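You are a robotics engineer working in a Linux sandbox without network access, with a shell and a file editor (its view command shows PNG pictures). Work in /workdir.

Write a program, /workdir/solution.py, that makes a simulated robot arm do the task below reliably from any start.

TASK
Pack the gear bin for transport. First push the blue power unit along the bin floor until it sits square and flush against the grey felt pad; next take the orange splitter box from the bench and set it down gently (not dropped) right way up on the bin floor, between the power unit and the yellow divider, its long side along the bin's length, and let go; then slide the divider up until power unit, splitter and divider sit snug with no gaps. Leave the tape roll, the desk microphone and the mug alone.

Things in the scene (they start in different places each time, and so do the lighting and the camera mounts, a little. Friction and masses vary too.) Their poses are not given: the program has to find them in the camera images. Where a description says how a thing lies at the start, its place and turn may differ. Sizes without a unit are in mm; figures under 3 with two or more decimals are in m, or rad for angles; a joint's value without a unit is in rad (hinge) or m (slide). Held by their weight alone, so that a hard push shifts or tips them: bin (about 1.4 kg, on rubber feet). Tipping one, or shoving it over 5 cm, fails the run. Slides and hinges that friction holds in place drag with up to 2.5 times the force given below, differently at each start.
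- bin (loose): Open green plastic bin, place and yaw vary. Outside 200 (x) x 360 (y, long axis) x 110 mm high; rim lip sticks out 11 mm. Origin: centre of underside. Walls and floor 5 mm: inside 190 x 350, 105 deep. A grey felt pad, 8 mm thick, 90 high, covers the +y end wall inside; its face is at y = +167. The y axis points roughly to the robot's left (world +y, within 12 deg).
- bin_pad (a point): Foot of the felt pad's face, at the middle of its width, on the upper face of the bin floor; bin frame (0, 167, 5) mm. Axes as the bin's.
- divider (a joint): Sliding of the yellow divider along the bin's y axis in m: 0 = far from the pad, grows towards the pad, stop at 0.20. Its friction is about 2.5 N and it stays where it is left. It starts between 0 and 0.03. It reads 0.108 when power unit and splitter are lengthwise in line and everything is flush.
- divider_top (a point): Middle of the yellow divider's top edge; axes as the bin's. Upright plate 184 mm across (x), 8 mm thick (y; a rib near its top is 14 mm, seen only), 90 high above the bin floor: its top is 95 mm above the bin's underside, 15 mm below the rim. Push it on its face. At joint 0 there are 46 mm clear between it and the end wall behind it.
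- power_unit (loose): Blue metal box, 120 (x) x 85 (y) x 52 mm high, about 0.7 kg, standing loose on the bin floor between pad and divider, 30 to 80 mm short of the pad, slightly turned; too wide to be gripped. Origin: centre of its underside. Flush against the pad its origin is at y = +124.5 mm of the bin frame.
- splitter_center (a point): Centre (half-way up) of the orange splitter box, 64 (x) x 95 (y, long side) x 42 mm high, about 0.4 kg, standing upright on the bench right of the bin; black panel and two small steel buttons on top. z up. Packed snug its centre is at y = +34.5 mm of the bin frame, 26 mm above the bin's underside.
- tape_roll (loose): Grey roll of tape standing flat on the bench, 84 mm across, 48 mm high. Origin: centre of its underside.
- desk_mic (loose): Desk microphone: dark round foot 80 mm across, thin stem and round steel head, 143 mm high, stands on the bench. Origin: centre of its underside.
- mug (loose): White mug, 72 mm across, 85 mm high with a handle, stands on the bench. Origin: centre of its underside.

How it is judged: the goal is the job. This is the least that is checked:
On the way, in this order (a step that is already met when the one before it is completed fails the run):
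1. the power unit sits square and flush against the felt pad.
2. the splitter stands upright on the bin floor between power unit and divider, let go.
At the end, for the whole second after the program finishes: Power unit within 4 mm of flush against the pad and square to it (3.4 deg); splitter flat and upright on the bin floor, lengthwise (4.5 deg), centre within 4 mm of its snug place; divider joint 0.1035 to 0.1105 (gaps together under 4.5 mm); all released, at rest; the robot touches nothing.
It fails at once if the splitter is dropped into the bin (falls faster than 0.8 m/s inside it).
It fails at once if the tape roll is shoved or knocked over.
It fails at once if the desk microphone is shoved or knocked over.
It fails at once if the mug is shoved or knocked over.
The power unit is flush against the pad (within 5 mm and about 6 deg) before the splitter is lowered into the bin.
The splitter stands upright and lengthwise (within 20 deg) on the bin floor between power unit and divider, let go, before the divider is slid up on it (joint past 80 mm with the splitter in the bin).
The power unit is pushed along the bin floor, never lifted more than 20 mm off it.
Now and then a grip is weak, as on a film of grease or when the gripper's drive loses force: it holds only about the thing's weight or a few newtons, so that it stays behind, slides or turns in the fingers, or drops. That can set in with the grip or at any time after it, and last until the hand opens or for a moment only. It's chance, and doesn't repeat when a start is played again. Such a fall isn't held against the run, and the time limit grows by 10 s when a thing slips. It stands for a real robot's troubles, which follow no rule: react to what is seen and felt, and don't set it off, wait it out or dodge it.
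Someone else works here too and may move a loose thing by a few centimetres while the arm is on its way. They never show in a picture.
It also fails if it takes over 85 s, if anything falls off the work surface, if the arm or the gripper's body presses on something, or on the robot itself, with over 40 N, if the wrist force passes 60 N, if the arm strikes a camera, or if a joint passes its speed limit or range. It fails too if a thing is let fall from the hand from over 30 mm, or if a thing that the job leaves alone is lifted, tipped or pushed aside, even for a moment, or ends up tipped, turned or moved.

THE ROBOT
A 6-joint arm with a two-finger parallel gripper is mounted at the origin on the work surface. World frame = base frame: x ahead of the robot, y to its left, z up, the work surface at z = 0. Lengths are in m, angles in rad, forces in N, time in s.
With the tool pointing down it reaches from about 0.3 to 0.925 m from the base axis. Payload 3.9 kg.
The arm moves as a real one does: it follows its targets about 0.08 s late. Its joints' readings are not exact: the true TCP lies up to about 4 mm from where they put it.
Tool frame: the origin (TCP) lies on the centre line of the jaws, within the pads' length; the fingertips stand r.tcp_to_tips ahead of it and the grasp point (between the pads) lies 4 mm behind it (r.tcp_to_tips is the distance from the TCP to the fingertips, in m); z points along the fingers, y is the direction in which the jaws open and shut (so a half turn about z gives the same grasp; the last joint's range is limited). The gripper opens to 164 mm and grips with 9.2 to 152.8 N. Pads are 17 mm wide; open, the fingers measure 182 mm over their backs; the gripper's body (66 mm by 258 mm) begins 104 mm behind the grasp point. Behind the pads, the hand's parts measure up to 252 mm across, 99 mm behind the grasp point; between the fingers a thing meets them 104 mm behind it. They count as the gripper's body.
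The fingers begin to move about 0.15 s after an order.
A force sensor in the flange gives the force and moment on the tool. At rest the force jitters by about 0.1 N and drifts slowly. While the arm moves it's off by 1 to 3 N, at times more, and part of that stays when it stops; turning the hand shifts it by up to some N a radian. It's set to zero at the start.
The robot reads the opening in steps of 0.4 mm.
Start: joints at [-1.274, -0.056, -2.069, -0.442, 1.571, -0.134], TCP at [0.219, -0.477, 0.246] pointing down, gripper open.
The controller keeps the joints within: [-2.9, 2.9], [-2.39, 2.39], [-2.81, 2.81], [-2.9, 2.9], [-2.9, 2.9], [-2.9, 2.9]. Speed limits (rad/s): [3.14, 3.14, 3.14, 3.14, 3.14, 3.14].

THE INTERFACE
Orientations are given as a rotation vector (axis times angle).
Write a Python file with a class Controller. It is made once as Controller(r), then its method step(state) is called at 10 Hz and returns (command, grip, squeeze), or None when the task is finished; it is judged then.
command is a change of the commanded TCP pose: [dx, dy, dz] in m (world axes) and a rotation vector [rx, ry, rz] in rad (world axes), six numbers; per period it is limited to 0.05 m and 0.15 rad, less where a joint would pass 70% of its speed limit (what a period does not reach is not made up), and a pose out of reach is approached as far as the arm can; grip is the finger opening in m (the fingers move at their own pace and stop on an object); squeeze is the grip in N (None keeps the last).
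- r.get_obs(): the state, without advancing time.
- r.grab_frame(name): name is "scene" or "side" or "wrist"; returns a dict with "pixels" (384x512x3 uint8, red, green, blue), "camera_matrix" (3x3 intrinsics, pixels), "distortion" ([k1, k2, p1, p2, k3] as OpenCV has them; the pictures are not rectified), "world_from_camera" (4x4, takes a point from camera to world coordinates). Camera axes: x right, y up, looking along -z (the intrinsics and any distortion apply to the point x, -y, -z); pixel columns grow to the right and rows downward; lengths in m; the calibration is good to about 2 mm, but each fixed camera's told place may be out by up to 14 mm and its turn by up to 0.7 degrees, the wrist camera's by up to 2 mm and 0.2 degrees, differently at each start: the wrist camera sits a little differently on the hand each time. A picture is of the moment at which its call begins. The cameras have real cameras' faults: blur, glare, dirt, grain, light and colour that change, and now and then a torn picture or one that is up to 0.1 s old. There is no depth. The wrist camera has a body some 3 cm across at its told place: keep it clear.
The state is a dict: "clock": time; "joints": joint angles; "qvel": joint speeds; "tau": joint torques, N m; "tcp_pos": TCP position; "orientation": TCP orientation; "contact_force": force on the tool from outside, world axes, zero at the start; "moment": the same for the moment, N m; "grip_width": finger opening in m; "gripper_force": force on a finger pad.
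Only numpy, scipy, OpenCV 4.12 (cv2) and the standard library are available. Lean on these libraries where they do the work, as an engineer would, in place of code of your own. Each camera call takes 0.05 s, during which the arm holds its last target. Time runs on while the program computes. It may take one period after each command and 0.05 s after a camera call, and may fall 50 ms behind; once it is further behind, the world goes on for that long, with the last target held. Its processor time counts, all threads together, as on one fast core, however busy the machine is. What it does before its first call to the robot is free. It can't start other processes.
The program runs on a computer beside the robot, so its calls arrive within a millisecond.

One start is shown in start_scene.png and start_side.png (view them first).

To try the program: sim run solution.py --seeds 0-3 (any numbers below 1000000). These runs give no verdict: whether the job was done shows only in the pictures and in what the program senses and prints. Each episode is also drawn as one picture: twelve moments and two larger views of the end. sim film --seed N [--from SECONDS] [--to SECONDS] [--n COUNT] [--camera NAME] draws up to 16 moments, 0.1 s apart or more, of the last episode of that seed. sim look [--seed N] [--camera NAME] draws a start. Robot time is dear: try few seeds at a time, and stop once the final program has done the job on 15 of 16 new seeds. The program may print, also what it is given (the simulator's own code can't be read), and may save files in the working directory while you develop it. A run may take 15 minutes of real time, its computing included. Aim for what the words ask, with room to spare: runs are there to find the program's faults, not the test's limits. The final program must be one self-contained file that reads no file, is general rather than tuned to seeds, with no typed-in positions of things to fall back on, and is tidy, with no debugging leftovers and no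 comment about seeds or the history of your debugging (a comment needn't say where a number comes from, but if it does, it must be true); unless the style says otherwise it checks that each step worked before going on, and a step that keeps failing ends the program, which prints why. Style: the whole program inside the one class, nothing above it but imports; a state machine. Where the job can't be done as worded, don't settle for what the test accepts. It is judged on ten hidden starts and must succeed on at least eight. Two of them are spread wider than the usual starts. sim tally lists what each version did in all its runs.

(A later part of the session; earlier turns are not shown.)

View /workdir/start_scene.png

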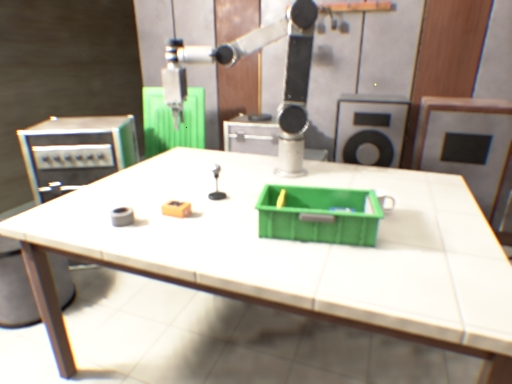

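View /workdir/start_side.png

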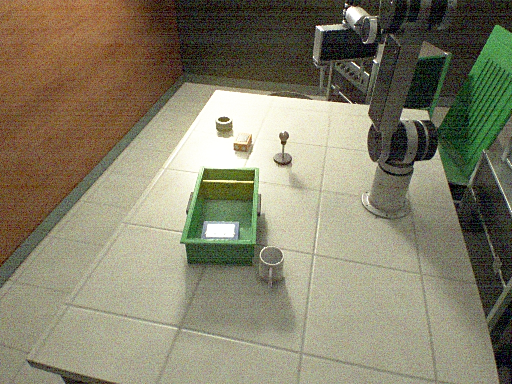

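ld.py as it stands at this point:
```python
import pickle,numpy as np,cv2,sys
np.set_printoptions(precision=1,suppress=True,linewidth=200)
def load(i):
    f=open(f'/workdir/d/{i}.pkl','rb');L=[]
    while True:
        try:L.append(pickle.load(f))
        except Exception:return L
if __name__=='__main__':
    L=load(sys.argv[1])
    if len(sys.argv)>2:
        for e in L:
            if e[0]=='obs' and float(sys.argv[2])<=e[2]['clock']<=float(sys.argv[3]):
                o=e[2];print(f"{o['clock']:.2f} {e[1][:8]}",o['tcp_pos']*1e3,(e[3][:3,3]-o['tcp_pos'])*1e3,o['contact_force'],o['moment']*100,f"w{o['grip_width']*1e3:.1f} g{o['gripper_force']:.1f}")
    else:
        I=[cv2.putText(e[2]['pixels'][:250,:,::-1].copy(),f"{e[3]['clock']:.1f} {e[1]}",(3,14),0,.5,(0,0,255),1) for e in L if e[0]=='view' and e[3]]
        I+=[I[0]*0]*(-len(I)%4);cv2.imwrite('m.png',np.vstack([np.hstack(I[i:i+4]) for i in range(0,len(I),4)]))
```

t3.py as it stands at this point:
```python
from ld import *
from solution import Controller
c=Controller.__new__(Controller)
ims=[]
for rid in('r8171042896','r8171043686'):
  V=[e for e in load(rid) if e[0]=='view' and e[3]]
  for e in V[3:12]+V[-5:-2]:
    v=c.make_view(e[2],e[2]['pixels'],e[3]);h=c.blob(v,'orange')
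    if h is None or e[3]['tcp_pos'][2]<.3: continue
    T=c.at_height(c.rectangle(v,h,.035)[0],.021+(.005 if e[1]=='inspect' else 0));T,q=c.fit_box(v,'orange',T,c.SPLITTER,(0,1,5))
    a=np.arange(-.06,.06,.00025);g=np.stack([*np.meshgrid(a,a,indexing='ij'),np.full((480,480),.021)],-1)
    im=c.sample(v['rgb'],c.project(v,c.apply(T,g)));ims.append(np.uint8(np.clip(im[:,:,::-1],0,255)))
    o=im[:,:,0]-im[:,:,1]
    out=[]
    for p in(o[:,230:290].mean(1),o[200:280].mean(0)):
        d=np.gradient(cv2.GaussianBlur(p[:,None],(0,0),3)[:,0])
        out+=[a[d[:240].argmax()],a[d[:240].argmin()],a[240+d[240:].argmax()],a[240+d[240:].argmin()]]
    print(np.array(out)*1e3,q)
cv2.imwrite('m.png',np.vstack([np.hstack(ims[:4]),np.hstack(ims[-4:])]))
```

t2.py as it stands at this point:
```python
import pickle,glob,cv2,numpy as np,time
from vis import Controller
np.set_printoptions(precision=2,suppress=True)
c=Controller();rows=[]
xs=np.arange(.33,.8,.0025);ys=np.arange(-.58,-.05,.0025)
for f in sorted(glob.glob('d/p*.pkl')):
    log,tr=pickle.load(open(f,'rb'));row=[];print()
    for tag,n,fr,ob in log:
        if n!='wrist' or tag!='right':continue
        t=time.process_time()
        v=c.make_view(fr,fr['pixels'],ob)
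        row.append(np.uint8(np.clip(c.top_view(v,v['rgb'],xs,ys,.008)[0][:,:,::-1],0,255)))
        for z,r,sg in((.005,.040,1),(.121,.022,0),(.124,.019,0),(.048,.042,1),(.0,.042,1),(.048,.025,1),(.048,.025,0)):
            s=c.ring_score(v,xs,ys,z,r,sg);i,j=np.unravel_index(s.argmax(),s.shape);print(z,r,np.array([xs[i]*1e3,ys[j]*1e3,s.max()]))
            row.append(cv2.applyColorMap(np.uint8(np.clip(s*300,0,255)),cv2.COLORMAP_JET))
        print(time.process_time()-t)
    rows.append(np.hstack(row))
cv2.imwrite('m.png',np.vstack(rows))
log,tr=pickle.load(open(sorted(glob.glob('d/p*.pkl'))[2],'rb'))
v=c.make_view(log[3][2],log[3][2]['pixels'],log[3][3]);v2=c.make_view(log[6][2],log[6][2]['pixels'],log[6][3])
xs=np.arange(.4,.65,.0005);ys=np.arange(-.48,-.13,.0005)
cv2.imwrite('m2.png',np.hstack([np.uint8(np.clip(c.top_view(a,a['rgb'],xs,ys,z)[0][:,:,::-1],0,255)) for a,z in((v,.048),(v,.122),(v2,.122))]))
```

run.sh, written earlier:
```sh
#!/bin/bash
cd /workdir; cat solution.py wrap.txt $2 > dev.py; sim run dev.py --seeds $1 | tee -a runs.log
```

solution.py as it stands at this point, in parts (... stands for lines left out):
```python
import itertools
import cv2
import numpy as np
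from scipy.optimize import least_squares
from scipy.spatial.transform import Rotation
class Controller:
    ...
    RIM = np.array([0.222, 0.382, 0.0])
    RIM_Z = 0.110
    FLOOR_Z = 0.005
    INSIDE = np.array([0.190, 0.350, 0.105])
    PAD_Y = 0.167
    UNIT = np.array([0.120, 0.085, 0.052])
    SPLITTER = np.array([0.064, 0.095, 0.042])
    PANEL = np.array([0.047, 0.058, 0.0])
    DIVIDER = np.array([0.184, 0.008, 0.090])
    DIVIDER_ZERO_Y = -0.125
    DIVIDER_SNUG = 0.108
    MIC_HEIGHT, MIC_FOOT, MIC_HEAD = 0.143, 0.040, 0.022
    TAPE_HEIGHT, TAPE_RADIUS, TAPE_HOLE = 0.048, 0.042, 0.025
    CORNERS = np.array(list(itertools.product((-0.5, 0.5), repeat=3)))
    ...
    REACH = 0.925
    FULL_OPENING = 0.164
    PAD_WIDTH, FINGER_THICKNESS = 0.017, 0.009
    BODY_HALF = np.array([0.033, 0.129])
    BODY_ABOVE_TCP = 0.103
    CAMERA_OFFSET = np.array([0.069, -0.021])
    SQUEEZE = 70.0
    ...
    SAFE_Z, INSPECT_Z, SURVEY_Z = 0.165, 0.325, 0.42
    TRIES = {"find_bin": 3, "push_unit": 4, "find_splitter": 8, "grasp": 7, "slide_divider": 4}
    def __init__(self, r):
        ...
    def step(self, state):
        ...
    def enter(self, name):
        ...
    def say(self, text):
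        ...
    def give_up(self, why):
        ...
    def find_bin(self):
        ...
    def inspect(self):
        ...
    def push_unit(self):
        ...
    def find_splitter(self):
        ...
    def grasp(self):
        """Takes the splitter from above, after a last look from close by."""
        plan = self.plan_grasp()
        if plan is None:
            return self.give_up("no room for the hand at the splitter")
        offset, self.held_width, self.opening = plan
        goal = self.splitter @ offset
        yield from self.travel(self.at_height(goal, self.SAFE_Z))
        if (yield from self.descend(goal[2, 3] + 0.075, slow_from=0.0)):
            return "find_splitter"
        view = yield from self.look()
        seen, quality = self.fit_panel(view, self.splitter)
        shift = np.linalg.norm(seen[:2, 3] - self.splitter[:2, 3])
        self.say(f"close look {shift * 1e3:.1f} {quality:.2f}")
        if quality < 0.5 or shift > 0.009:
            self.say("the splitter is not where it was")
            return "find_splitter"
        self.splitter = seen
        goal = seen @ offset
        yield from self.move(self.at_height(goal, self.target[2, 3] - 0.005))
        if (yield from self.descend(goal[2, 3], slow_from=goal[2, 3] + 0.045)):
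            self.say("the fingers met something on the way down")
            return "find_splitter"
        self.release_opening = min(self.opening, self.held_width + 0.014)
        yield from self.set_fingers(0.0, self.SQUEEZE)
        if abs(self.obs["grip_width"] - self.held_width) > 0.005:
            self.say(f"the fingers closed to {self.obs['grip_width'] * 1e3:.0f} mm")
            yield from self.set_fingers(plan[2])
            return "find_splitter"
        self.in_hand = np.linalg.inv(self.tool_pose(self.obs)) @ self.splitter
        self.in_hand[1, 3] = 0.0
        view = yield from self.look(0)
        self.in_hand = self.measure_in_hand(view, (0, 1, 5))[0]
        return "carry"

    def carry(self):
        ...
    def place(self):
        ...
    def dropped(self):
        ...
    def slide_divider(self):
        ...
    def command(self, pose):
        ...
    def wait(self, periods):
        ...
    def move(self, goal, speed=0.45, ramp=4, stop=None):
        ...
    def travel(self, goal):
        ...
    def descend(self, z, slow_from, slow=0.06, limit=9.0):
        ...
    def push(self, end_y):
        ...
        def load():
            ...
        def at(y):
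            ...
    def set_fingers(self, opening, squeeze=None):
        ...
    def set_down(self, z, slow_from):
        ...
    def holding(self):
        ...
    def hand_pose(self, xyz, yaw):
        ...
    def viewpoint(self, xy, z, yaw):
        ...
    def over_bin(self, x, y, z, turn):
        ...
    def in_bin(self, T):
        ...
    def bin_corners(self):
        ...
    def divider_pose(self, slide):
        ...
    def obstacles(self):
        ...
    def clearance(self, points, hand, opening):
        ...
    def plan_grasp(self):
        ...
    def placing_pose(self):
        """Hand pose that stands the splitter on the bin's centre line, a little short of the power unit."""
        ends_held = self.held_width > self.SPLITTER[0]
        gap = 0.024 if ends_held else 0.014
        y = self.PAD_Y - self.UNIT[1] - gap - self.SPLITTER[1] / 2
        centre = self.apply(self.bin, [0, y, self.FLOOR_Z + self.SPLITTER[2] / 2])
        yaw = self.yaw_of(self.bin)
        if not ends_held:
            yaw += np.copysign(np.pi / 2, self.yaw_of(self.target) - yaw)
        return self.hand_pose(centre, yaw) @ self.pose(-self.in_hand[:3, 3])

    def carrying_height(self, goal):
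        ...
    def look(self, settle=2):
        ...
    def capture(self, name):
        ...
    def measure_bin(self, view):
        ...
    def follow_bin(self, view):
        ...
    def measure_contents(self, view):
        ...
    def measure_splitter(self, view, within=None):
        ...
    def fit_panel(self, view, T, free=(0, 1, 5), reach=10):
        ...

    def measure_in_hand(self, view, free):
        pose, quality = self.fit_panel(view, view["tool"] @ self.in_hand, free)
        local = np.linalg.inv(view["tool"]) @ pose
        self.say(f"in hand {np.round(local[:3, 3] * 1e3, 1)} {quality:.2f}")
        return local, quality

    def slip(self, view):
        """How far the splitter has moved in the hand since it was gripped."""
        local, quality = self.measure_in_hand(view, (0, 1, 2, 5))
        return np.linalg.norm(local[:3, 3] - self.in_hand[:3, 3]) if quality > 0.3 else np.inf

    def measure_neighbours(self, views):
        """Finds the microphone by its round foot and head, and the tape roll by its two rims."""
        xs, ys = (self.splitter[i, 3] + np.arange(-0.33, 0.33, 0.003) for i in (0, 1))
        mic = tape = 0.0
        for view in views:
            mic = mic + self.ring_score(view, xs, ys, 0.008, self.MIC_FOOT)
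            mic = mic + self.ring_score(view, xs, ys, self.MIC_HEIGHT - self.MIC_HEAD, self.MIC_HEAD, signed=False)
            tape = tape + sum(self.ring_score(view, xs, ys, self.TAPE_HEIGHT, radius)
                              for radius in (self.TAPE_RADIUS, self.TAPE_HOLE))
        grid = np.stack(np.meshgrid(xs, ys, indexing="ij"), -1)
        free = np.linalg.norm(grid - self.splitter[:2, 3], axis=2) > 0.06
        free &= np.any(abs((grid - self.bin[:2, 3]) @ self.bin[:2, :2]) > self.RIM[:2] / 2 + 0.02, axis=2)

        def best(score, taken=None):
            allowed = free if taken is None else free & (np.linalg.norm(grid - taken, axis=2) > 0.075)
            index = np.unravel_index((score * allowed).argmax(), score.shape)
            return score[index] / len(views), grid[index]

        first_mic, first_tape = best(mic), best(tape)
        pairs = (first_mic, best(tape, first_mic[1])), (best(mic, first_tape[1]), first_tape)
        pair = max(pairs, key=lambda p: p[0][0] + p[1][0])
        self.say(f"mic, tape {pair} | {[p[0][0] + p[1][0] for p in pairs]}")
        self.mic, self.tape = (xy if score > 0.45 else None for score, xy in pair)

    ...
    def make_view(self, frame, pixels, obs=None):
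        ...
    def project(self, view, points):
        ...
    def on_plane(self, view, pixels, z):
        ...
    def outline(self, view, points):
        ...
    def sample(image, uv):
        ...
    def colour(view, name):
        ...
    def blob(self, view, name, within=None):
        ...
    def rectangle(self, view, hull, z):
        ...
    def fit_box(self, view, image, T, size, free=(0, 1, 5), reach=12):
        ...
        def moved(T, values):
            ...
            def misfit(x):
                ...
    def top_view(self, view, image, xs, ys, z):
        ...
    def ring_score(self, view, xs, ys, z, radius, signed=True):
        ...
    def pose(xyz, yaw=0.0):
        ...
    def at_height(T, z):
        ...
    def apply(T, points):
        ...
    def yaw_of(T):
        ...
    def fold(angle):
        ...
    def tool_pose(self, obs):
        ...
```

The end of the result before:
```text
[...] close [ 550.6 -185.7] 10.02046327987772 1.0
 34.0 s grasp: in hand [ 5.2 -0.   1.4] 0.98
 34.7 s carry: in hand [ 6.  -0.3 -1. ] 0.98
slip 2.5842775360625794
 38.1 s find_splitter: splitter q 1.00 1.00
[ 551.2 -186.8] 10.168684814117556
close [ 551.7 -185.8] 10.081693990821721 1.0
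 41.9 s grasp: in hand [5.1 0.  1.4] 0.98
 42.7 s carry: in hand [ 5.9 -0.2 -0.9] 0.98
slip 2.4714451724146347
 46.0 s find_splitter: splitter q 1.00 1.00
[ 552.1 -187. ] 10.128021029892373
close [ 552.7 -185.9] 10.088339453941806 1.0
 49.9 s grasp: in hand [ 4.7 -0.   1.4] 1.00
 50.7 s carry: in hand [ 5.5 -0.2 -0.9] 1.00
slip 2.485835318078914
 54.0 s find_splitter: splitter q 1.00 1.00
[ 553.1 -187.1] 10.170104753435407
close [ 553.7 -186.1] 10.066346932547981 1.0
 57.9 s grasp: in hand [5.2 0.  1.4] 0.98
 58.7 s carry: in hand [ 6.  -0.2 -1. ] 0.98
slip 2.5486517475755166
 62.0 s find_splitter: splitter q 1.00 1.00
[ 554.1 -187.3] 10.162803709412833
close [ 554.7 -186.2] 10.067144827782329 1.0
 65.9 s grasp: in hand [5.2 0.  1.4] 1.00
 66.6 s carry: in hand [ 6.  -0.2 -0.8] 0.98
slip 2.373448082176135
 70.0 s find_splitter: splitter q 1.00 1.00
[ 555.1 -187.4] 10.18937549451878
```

```bash
cd /workdir; cat > ed.py <<'E'
import re
s=open('/workdir/solution.py').read()
def rep(a,b):
    global s
    assert s.count(a)==1,(s.count(a),a)
    s=s.replace(a,b)
def fn(name,new):
    global s
    i=s.index('    def '+name+'(')
    m=re.search(r'\n\n    (def |@|# ---)',s[i:])
    s=s[:i]+new.strip('\n')+s[i+m.start():]
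def save(): open('/workdir/solution.py','w').write(s)
E
python3 - <<'E'
from ed import *
rep('''        self.in_hand = self.measure_in_hand(view, (0, 1, 5))[0]
''','''        self.in_hand = self.measure_in_hand(view, (0, 1, 5))[0]
        self.as_gripped = self.measure_in_hand(view, (0, 1, 2, 5))
''')
fn('slip','''
    def slip(self, view):
        """How far the splitter has moved in the hand since it was gripped; 0 if the picture could never tell."""
        (before, known), (now, quality) = self.as_gripped, self.measure_in_hand(view, (0, 1, 2, 5))
        if known < 0.7:
            return 0.0
        return np.linalg.norm(now[:3, 3] - before[:3, 3]) if quality > 0.5 else np.inf
''')
rep('''        return self.hand_pose(centre, yaw) @ self.pose(-self.in_hand[:3, 3])''','''        yaw -= self.in_bin(self.hand_pose(centre, yaw) @ self.in_hand)[2]
        return self.hand_pose(centre, yaw) @ self.pose(-self.in_hand[:3, 3])''')
rep('''self.say(f"mic, tape {pair} | {[p[0][0] + p[1][0] for p in pairs]}")''','''self.say(f"mic, tape {np.round([np.r_[a, b] for a, b in pair], 3).tolist()} | {np.round([p[0][0] + p[1][0] for p in pairs], 2)}")''')
save()
E
./run.sh 4-7
```

```text
seed 4: ran (41.18 s, 0.48 s of it while the program computed)
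  peaks (forces smoothed over 0.04 s; joint_speed as a share of its limit): {'wrist_N': 12.6, 'joint_speed': 0.48}
  printed:
    ID r8396648272
      2.5 s inspect: q 1.00 1.00
      2.5 s inspect: power unit 62.5 mm from the pad, turned -4.9 deg; divider at 12.0 mm
      8.2 s push_unit: stopped with 9 N, +1.7 mm from the expected place
     10.7 s inspect: q 0.99 1.00
     10.7 s inspect: power unit -0.5 mm from the pad, turned 0.0 deg; divider at 12.4 mm
     13.3 s find_splitter: splitter q 1.00 1.00
     13.3 s find_splitter: mic, tape [[1.019, 0.44, -0.208], [1.115, 0.509, -0.379]] | [2.13 2.13]
     13.3 s grasp: gripping across 95 mm with 12 mm of room
     15.3 s grasp: close look 1.1 1.00
     17.2 s grasp: in hand [ 6.9 -0.2  1.4] 0.96
     17.2 s grasp: in hand [ 7.5 -0.4 -0.3] 0.97
     17.9 s carry: in hand [ 7.6 -0.4 -0.8] 0.98
     20.4 s place: in hand [ 8.2 -0.8 -2.6] 1.00
     20.4 s place: slip 2.4
     20.4 s place: rim [ 0.  -0.1] 0.85
     22.8 s place: set down -1.6 mm from the expected height
     24.8 s inspect: q 0.99 1.00
     24.8 s inspect: power unit -0.2 mm from the pad, turned -0.0 deg; divider at 12.5 mm
     24.8 s inspect: splitter q 0.97 1.00
     24.8 s inspect: splitter at (2.0, 10.3) mm, turned 0.2 deg
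     26.6 s slide_divider: rim [ -0.7 148.2] 0.00
     26.6 s slide_divider: the bin is not where it was
     28.4 s inspect: q 0.99 1.00
     28.4 s inspect: power unit -0.3 mm from the pad, turned -0.0 deg; divider at 12.6 mm
     28.4 s inspect: splitter q 0.97 1.00
     28.4 s inspect: splitter at (1.8, 10.3) mm, turned 0.1 deg
     30.4 s slide_divider: rim [ -1.  148.1] 0.00
     30.4 s slide_divider: the bin is not where it was
     32.2 s inspect: q 0.99 1.00
     32.2 s inspect: power unit -0.3 mm from the pad, turned -0.0 deg; divider at 12.6 mm
     32.2 s inspect: splitter q 0.97 1.00
     32.2 s inspect: splitter at (1.9, 10.3) mm, turned 0.2 deg
     34.1 s slide_divider: rim [ -0.9 150. ] 0.00
     34.1 s slide_divider: the bin is not where it was
     36.0 s inspect: q 0.99 1.00
     36.0 s inspect: power unit -0.3 mm from the pad, turned -0.0 deg; divider at 12.6 mm
     36.0 s inspect: splitter q 0.96 1.00
     36.0 s inspect: splitter at (1.9, 10.4) mm, turned 0.1 deg
     37.9 s slide_divider: rim [ -0.9 148.6] 0.00
     37.9 s slide_divider: the bin is not where it was
     39.7 s inspect: q 0.99 1.00
     39.7 s inspect: power unit -0.3 mm from the pad, turned -0.0 deg; divider at 12.6 mm
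     39.7 s inspect: splitter q 0.96 1.00
     39.7 s inspect: splitter at (1.9, 10.4) mm, turned 0.1 deg
     39.7 s inspect: giving up: 'slide_divider' keeps failing
seed 5: ran (43.88 s, 0.28 s of it while the program computed)
  peaks (forces smoothed over 0.04 s; joint_speed as a share of its limit): {'wrist_N': 28.68, 'joint_speed': 0.49}
  printed:
    ID r8396856252
      2.3 s inspect: q 1.00 1.00
      2.3 s inspect: power unit 60.5 mm from the pad, turned -6.7 deg; divider at 24.2 mm
      8.0 s push_unit: stopped with 10 N, +2.8 mm from the expected place
     10.5 s inspect: q 0.78 1.00
     10.5 s inspect: power unit -11.5 mm from the pad, turned -0.7 deg; divider at 23.9 mm
     13.3 s find_splitter: splitter q 0.97 1.00
     13.3 s find_splitter: mic, tape [[0.716, 0.456, -0.222], [0.499, 0.459, -0.375]] | [1.22 1.13]
     13.3 s grasp: gripping across 64 mm with 22 mm of room
     16.0 s grasp: close look 2.2 1.00
     17.9 s grasp: in hand [-0.7  0.4  1.4] 1.00
     17.9 s grasp: in hand [ 1.6 -0.3 -6.4] 1.00
     18.6 s carry: in hand [ 1.9 -0.4 -7.1] 1.00
     22.2 s place: in hand [ 2.4 -0.4 -9. ] 1.00
     22.2 s place: slip 2.7
     22.2 s place: rim [-2.3  1.2] 0.87
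     24.6 s place: set down -2.4 mm from the expected height
     27.4 s inspect: q 0.71 1.00
     27.4 s inspect: power unit -9.8 mm from the pad, turned -1.9 deg; divider at 23.9 mm
     27.4 s inspect: splitter q 1.00 1.00
     27.4 s inspect: splitter at (2.4, 21.3) mm, turned 0.3 deg
     29.3 s slide_divider: rim [ -1.4 133.6] 0.26
     29.3 s slide_divider: the bin is not where it was
     31.1 s inspect: q 0.80 1.00
     31.1 s inspect: power unit -10.9 mm from the pad, turned -0.9 deg; divider at 23.8 mm
     31.1 s inspect: splitter q 1.00 1.00
     31.1 s inspect: splitter at (2.4, 21.3) mm, turned 0.2 deg
     33.0 s slide_divider: rim [ -3.1 147.4] 0.00
     33.0 s slide_divider: the bin is not where it was
     34.9 s inspect: q 0.75 1.00
     34.9 s inspect: power unit -10.5 mm from the pad, turned -1.7 deg; divider at 23.8 mm
     34.9 s inspect: splitter q 1.00 1.00
     34.9 s inspect: splitter at (2.4, 21.3) mm, turned 0.1 deg
     36.7 s slide_divider: rim [ -1.9 143.7] 0.23
     36.7 s slide_divider: the bin is not where it was
     38.6 s inspect: q 0.74 1.00
     38.6 s inspect: power unit -10.3 mm from the pad, turned -1.8 deg; divider at 23.8 mm
     38.6 s inspect: splitter q 1.00 1.00
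     38.6 s inspect: splitter at (2.4, 21.2) mm, turned 0.1 deg
     40.5 s slide_divider: rim [ -3.4 148.7] 0.00
     40.5 s slide_divider: the bin is not where it was
     42.4 s inspect: q 0.76 1.00
     42.4 s inspect: power unit -10.5 mm from the pad, turned -1.7 deg; divider at 23.9 mm
     42.4 s inspect: splitter q 1.00 1.00
     42.4 s inspect: splitter at (2.4, 21.3) mm, turned 0.2 deg
     42.4 s inspect: giving up: 'slide_divider' keeps failing
seed 6: ran (42.48 s, 0.62 s of it while the program computed)
  peaks (forces smoothed over 0.04 s; joint_speed as a share of its limit): {'wrist_N': 10.89, 'joint_speed': 0.53}
  printed:
    ID r8396660480
      2.3 s inspect: q 0.97 0.99
      2.3 s inspect: power unit 47.4 mm from the pad, turned -2.6 deg; divider at 13.8 mm
      7.9 s push_unit: stopped with 7 N, +2.8 mm from the expected place
     10.4 s inspect: q 0.85 1.00
     10.4 s inspect: power unit -13.6 mm from the pad, turned 0.5 deg; divider at 13.9 mm
     12.8 s find_splitter: splitter q 0.95 1.00
     12.8 s find_splitter: mic, tape [[1.055, 0.599, -0.264], [1.106, 0.524, -0.369]] | [2.16 2.16]
     12.8 s grasp: gripping across 64 mm with 47 mm of room
     14.9 s grasp: close look 2.1 0.94
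     16.8 s grasp: in hand [-0.8  0.6  1.4] 1.00
     16.8 s grasp: in hand [ 2.2 -0.3 -8.4] 1.00
     17.5 s carry: in hand [ 2.3 -0.3 -8.7] 1.00
     20.2 s place: in hand [  2.9  -0.5 -10.7] 1.00
     20.2 s place: slip 2.4
     20.2 s place: rim [-0.1  7.3] 0.88
     22.4 s place: set down -1.6 mm from the expected height
     25.2 s inspect: q 0.51 1.00
     25.9 s inspect: q 0.71 1.00
     25.9 s inspect: power unit -11.8 mm from the pad, turned 0.4 deg; divider at 14.0 mm
     25.9 s inspect: splitter q 1.00 1.00
     25.9 s inspect: splitter at (2.1, 25.2) mm, turned 0.4 deg
     27.8 s slide_divider: rim [-0.3 90.4] 0.76
     27.8 s slide_divider: the bin is not where it was
     29.6 s inspect: q 0.79 1.00
     29.6 s inspect: power unit -1.0 mm from the pad, turned 1.2 deg; divider at 13.4 mm
     29.6 s inspect: splitter q 0.99 1.00
     29.6 s inspect: splitter at (2.1, 24.8) mm, turned 0.3 deg
     31.6 s slide_divider: rim [  0.5 140.5] 0.00
     31.6 s slide_divider: the bin is not where it was
     33.4 s inspect: q 0.61 1.00
     33.4 s inspect: power unit -13.4 mm from the pad, turned -0.0 deg; divider at 13.9 mm
     33.4 s inspect: splitter q 1.00 1.00
     33.4 s inspect: splitter at (2.0, 25.2) mm, turned 0.3 deg
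     35.3 s slide_divider: rim [-0.5 90.6] 0.83
     35.3 s slide_divider: the bin is not where it was
     37.2 s inspect: q 0.82 1.00
     37.2 s inspect: power unit -0.7 mm from the pad, turned 0.6 deg; divider at 13.4 mm
     37.2 s inspect: splitter q 0.99 1.00
     37.2 s inspect: splitter at (2.1, 24.8) mm, turned 0.1 deg
     39.1 s slide_divider: rim [-0.7 90.3] 0.73
     39.1 s slide_divider: the bin is not where it was
     40.9 s inspect: q 0.85 1.00
     40.9 s inspect: power unit -0.8 mm from the pad, turned 0.6 deg; divider at 13.6 mm
     40.9 s inspect: splitter q 0.99 1.00
     40.9 s inspect: splitter at (2.1, 24.8) mm, turned 0.1 deg
     40.9 s inspect: giving up: 'slide_divider' keeps failing
seed 7: ran (2.9 s)
  peaks (forces smoothed over 0.04 s; joint_speed as a share of its limit): {'wrist_N': 0.05, 'joint_speed': 0.0}
  printed:
    ID r8396767197
      0.1 s find_bin: no green bin in sight
      0.5 s find_bin: no green bin in sight
      0.9 s find_bin: no green bin in sight
      1.3 s find_bin: no green bin in sight
      1.3 s find_bin: giving up: 'find_bin' keeps failing
seed 4 drawn, picture: /workdir/pics/film_15_4.png
seed 5 drawn, picture: /workdir/pics/film_15_5.png
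seed 6 drawn, picture: /workdir/pics/film_15_6.png
seed 7 drawn, picture: /workdir/pics/film_15_7.png
4 run
```

```bash
cd /workdir; cat > t5.py <<'E'
from ld import *
from solution import Controller
c=Controller.__new__(Controller)
rows=[]
for rid,idx in(('r8396856252',(2,3,4,9)),('r8396660480',(2,3,8,9))):
    V=[e for e in load(rid) if e[0]=='view' and e[3]]
    vs=[c.make_view(V[i][2],V[i][2]['pixels'],V[i][3]) for i in idx]
    rows.append(np.hstack([V[i][2]['pixels'][:250,:,::-1] for i in idx]))
    rows.append(np.hstack([np.uint8(255*np.dstack([c.colour(v,k)[:250] for k in('blue','green','orange')])) for v in vs]))
V=[e for e in load('r8396767197') if e[0]=='view'][:2]
vs=[c.make_view(e[2],e[2]['pixels']) for e in V]
rows.append(np.hstack([e[2]['pixels'][:,:,::-1] for e in V]+[np.uint8(255*np.dstack([c.colour(v,k) for k in('blue','green','orange')])) for v in vs]))
cv2.imwrite('m.png',np.vstack(rows))
E
python3 t5.py; python3 ld.py r8396856252 23.8 25.2
```

View /workdir/m.png

```text
23.83 place [461.6 171.1  39.9] [-0.2  0.4 -3. ] [ 2.1 -0.6 -5.7] [ -5.5 -13.3  -6.8] w63.4 g70.0
23.93 place [461.5 171.1  36.4] [-0.2  0.4 -3. ] [ 1.1 -0.2 -5.3] [  0.  -10.8  -3.9] w63.4 g70.0
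24.03 place [461.3 171.1  33.6] [-0.   0.4 -1.4] [ 0.9 -0.5 -5.6] [-2.  -9.3 -4.5] w63.4 g70.0
24.13 place [461.4 171.1  32.4] [-0.1  0.4 -1.4] [ 1.  -0.8 -5.1] [-2.8 -9.1 -4.1] w63.4 g70.0
24.23 place [461.5 171.1  31.3] [-0.2  0.4 -1.5] [ 1.2 -0.4 -5.1] [ -1.4 -11.2  -4.8] w63.4 g70.0
24.33 place [461.5 171.1  30.1] [-0.2  0.4 -1.5] [ 1.2 -0.3 -4.9] [ -1.  -10.4  -3.6] w63.4 g70.0
24.43 place [461.5 171.1  28.9] [-0.2  0.4 -1.5] [ 1.4  0.3 -5. ] [  2.1 -10.5  -2.8] w63.4 g70.0
24.53 place [461.6 171.1  27.7] [-0.2  0.4 -1.5] [-0.9 -1.6 -0.2] [-14.   28.9  -1.1] w63.4 g70.0
24.63 place [462.7 171.3  27.6] [-1.4  0.2 -2.6] [-6.6 -2.3 20.2] [-35.  269.1   1. ] w63.4 g70.0
24.73 place [463.4 171.5  27.6] [-2.1 -0.  -2.6] [-8.6 -3.1 27.7] [-53.  365.3   4.7] w63.4 g70.0
24.83 place [463.  171.4  27.1] [-1.7  0.1 -2.1] [ 1.4 -0.6 -0.5] [-1.8 -6.7 -5.3] w67.0 g0.0
24.93 place [462.5 171.3  26.4] [-1.1  0.2 -1.5] [ 1.4 -0.4 -0.3] [-1.1 -9.6 -5. ] w76.2 g0.0
25.03 place [462.1 171.2  26.1] [-0.7  0.3 -1.1] [ 1.7 -0.3  0. ] [ -0.7 -11.   -5.2] w77.8 g0.0
25.13 place [461.8 171.2  25.9] [-0.5  0.3 -0.9] [ 1.8 -0.6  0.2] [ -1.1 -13.1  -5.4] w77.8 g0.0
```

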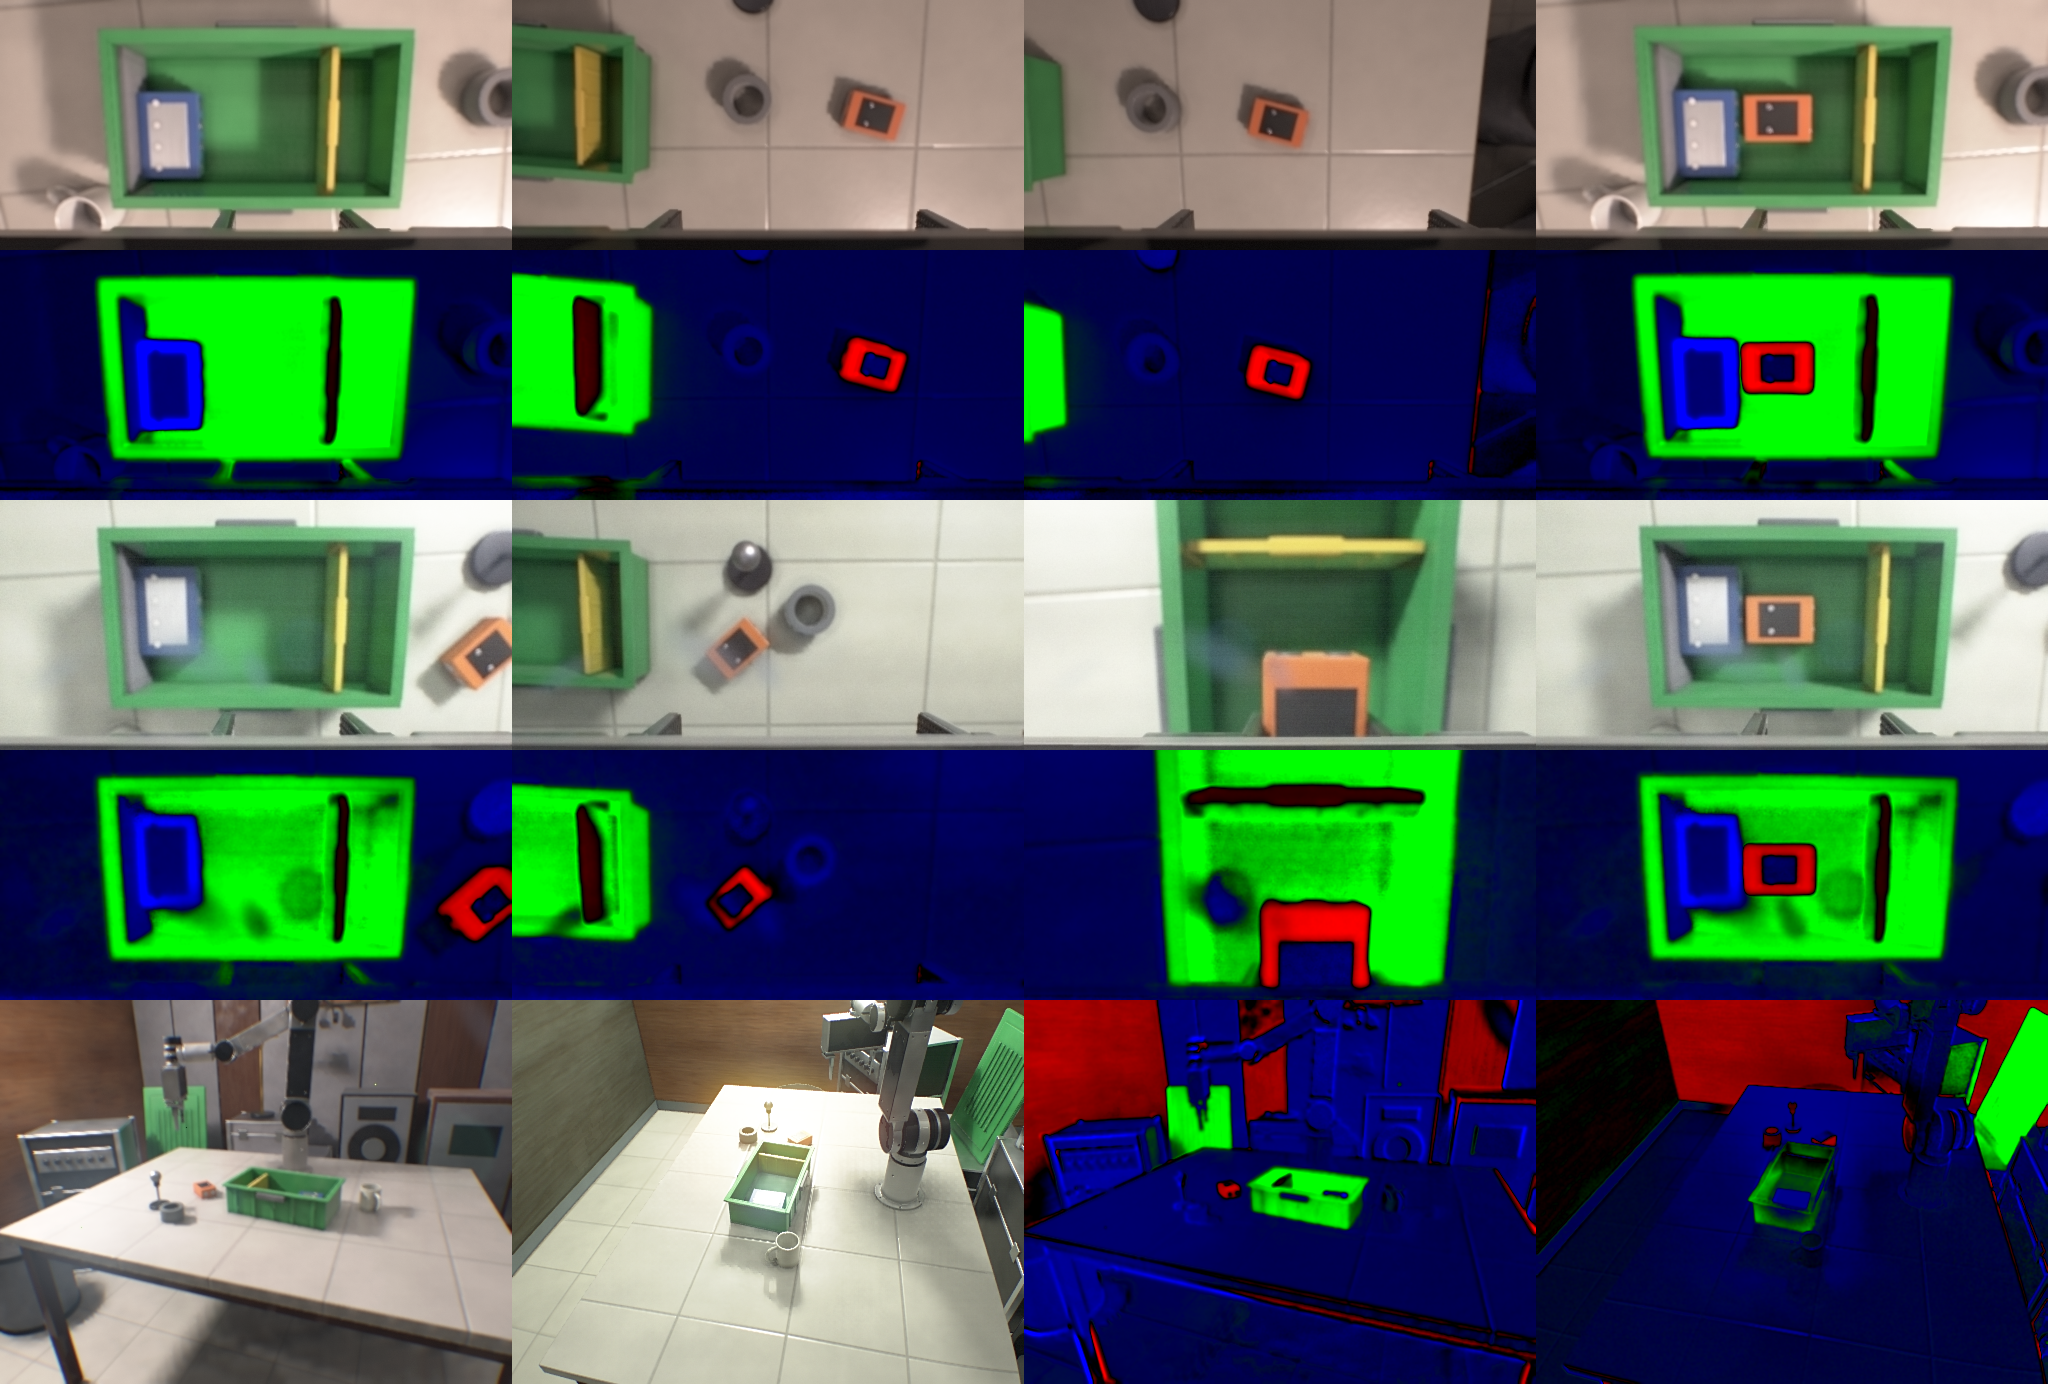

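```bash
cd /workdir; cat > t3.py <<'E'
from ld import *
from solution import Controller
c=Controller.__new__(Controller)
ims=[]
for rid in('r8171042896','r8396648272','r8396856252','r8396660480'):
  V=[e for e in load(rid) if e[0]=='view' and e[3]]
  for e in V[:2]:
    v=c.make_view(e[2],e[2]['pixels'],e[3])
    T,q=c.fit_box(v,c.colour(v,'blue'),V[1][4]['unit'],c.UNIT)
    a=np.arange(-.072,.072,.0003)[:480];g=np.stack([*np.meshgrid(a,a,indexing='ij'),np.full((480,480),.026)],-1)
    im=c.sample(v['rgb'],c.project(v,c.apply(T,g)));ims.append(np.uint8(np.clip(im[:,:,::-1],0,255)))
    o=im[:,:,0]
    out=[]
    for p in(o[:,170:250].mean(1),o[130:350].mean(0)):
        d=np.gradient(cv2.GaussianBlur(p[:,None],(0,0),3)[:,0])
        out+=[a[50+d[50:240].argmax()],a[240+d[240:430].argmin()]]
    print(np.array(out)*1e3,q)
cv2.imwrite('m.png',np.vstack([np.hstack(ims[0::2]),np.hstack(ims[1::2])]))
E
python3 t3.py
cat > t2.py <<'E'
from ld import *
import glob
from solution import Controller
np.set_printoptions(precision=2)
c=Controller.__new__(Controller)
xs=np.arange(.3,.8,.003);ys=np.arange(-.58,-.1,.003);grid=np.stack(np.meshgrid(xs,ys,indexing='ij'),-1)
truth={1:((.470,-.257),(.487,-.402)),2:((.422,-.267),(.545,-.397)),3:((.592,-.208),(.470,-.422)),4:((.44,-.206),(.51,-.38)),5:((.655,-.22),(.465,-.217)),6:((.598,-.265),(.527,-.367))}
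sets=[]
for k,f in enumerate(sorted(glob.glob('d/p*.pkl'))):
    log,tr=pickle.load(open(f,'rb'))
    sets.append((k+1,[c.make_view(fr,fr['pixels'],ob) for tag,n,fr,ob in log if n=='wrist' and tag in('right','binhi')]))
for k,rid in((3,'r8171042896'),(4,'r8396648272'),(5,'r8396856252'),(6,'r8396660480')):
    sets.append((k,[c.make_view(e[2],e[2]['pixels'],e[3]) for e in load(rid) if e[0]=='view' and e[1]=='find_splitter'][:2]))
for k,vs in sets:
    print(k,len(vs))
    for name,z,r,sg in(('foot',.008,.04,1),('foot',.008,.041,1),('head',.121,.021,0),('hole',.048,.026,1),('hole',.048,.028,1),('out',.048,.042,1)):
        S=[c.ring_score(v,xs,ys,z,r,sg) for v in vs];S.append(sum(S)/len(S))
        print('  ',name,r,*[np.array([s[np.linalg.norm(grid-t,axis=2)<.035].max() for s in S]) for t in truth[k]])
E
python3 t2.py
```

View /workdir/m.png

```text
[-45.   46.2 -29.7  28.2] 0.9893617021276596
[-45.3  45.9 -29.1  28.5] 1.0
[-44.7  46.2 -29.7  28.5] 1.0
[-45.6  46.2 -29.1  28.8] 1.0
[-45.3  45.9 -30.   27.3] 1.0
[-45.3  45.9 -28.5  28.2] 1.0
[-45.6  45.9 -29.1  27.6] 0.9702970297029703
[-46.8  45.  -28.2  28.8] 0.9714285714285714
1 2
   foot 0.04 [0.63 0.73 0.68] [0.5  0.13 0.25]
   foot 0.041 [0.64 0.74 0.68] [0.5  0.13 0.25]
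   head 0.021 [0.29 0.29 0.24] [0.48 0.   0.24]
   hole 0.026 [0.5  0.47 0.46] [0.71 0.   0.35]
   hole 0.028 [0.51 0.48 0.43] [0.71 0.   0.36]
   out 0.042 [0.67 0.69 0.46] [0.58 0.05 0.29]
2 2
   foot 0.04 [0.66 0.56 0.57] [0.54 0.15 0.31]
   foot 0.041 [0.71 0.59 0.59] [0.57 0.16 0.32]
   head 0.021 [0.49 0.16 0.33] [0.48 0.   0.24]
   hole 0.026 [0.52 0.37 0.34] [0.71 0.   0.35]
   hole 0.028 [0.55 0.37 0.31] [0.69 0.   0.34]
   out 0.042 [0.78 0.59 0.38] [0.61 0.03 0.31]
3 2
   foot 0.04 [0.79 0.64 0.71] [0.56 0.09 0.28]
   foot 0.041 [0.82 0.69 0.75] [0.52 0.08 0.26]
   head 0.021 [0.53 0.5  0.46] [0.58 0.   0.29]
   hole 0.026 [0.5  0.47 0.35] [0.79 0.   0.39]
   hole 0.028 [0.47 0.46 0.33] [0.77 0.   0.39]
   out 0.042 [0.79 0.74 0.45] [0.59 0.   0.3 ]
4 2
   foot 0.04 [0.6  0.66 0.59] [0.57 0.34 0.42]
   foot 0.041 [0.64 0.67 0.62] [0.58 0.34 0.43]
   head 0.021 [0.49 0.4  0.45] [0.55 0.   0.28]
   hole 0.026 [0.51 0.44 0.38] [0.74 0.   0.37]
   hole 0.028 [0.52 0.44 0.37] [0.72 0.   0.36]
   out 0.042 [0.76 0.7  0.46] [0.62 0.24 0.37]
5 2
   foot 0.04 [0.67 0.77 0.72] [0.46 0.54 0.46]
   foot 0.041 [0.71 0.79 0.75] [0.47 0.57 0.49]
   head 0.021 [0.56 0.54 0.51] [0.53 0.28 0.29]
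   hole 0.026 [0.55 0.53 0.39] [0.74 0.82 0.74]
   hole 0.028 [0.53 0.56 0.38] [0.69 0.82 0.71]
   out 0.042 [0.75 0.79 0.5 ] [0.58 0.61 0.47]
6 2
   foot 0.04 [0.81 0.74 0.77] [0.52 0.33 0.41]
   foot 0.041 [0.83 0.75 0.78] [0.55 0.32 0.43]
   head 0.021 [0.5  0.2  0.31] [0.52 0.   0.26]
   hole 0.026 [0.52 0.51 0.5 ] [0.73 0.04 0.36]
   hole 0.028 [0.53 0.5  0.5 ] [0.68 0.04 0.34]
   out 0.042 [0.79 0.72 0.45] [0.63 0.3  0.31]
3 2
   foot 0.04 [0.83 0.63 0.69] [0.48 0.54 0.48]
   foot 0.041 [0.83 0.7  0.74] [0.51 0.53 0.51]
   head 0.021 [0.51 0.52 0.52] [0.52 0.53 0.31]
   hole 0.026 [0.52 0.52 0.41] [0.66 0.77 0.71]
   hole 0.028 [0.5  0.51 0.37] [0.64 0.75 0.69]
   out 0.042 [0.8  0.79 0.73] [0.57 0.59 0.53]
4 2
   foot 0.04 [0.61 0.72 0.66] [0.57 0.57 0.56]
   foot 0.041 [0.64 0.75 0.69] [0.58 0.59 0.58]
   head 0.021 [0.48 0.36 0.41] [0.55 0.56 0.38]
   hole 0.026 [0.51 0.61 0.53] [0.74 0.77 0.75]
   hole 0.028 [0.52 0.61 0.53] [0.71 0.78 0.74]
   out 0.042 [0.74 0.78 0.75] [0.61 0.64 0.63]
5 2
   foot 0.04 [0.25 0.37 0.31] [0.49 0.48 0.46]
   foot 0.041 [0.24 0.36 0.3 ] [0.53 0.46 0.46]
   head 0.021 [0. 0. 0.] [0.52 0.44 0.25]
   hole 0.026 [0.31 0.39 0.32] [0.76 0.67 0.72]
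   hole 0.028 [0.3  0.38 0.32] [0.71 0.63 0.67]
   out 0.042 [0.23 0.33 0.26] [0.6  0.57 0.55]
6 2
   foot 0.04 [0.72 0.72 0.67] [0.58 0.58 0.57]
   foot 0.041 [0.75 0.73 0.7 ] [0.6 0.6 0.6]
   head 0.021 [0.43 0.37 0.4 ] [0.59 0.58 0.51]
   hole 0.026 [0.57 0.6  0.58] [0.76 0.75 0.76]
   hole 0.028 [0.57 0.56 0.55] [0.72 0.74 0.73]
   out 0.042 [0.75 0.68 0.7 ] [0.63 0.64 0.63]
```

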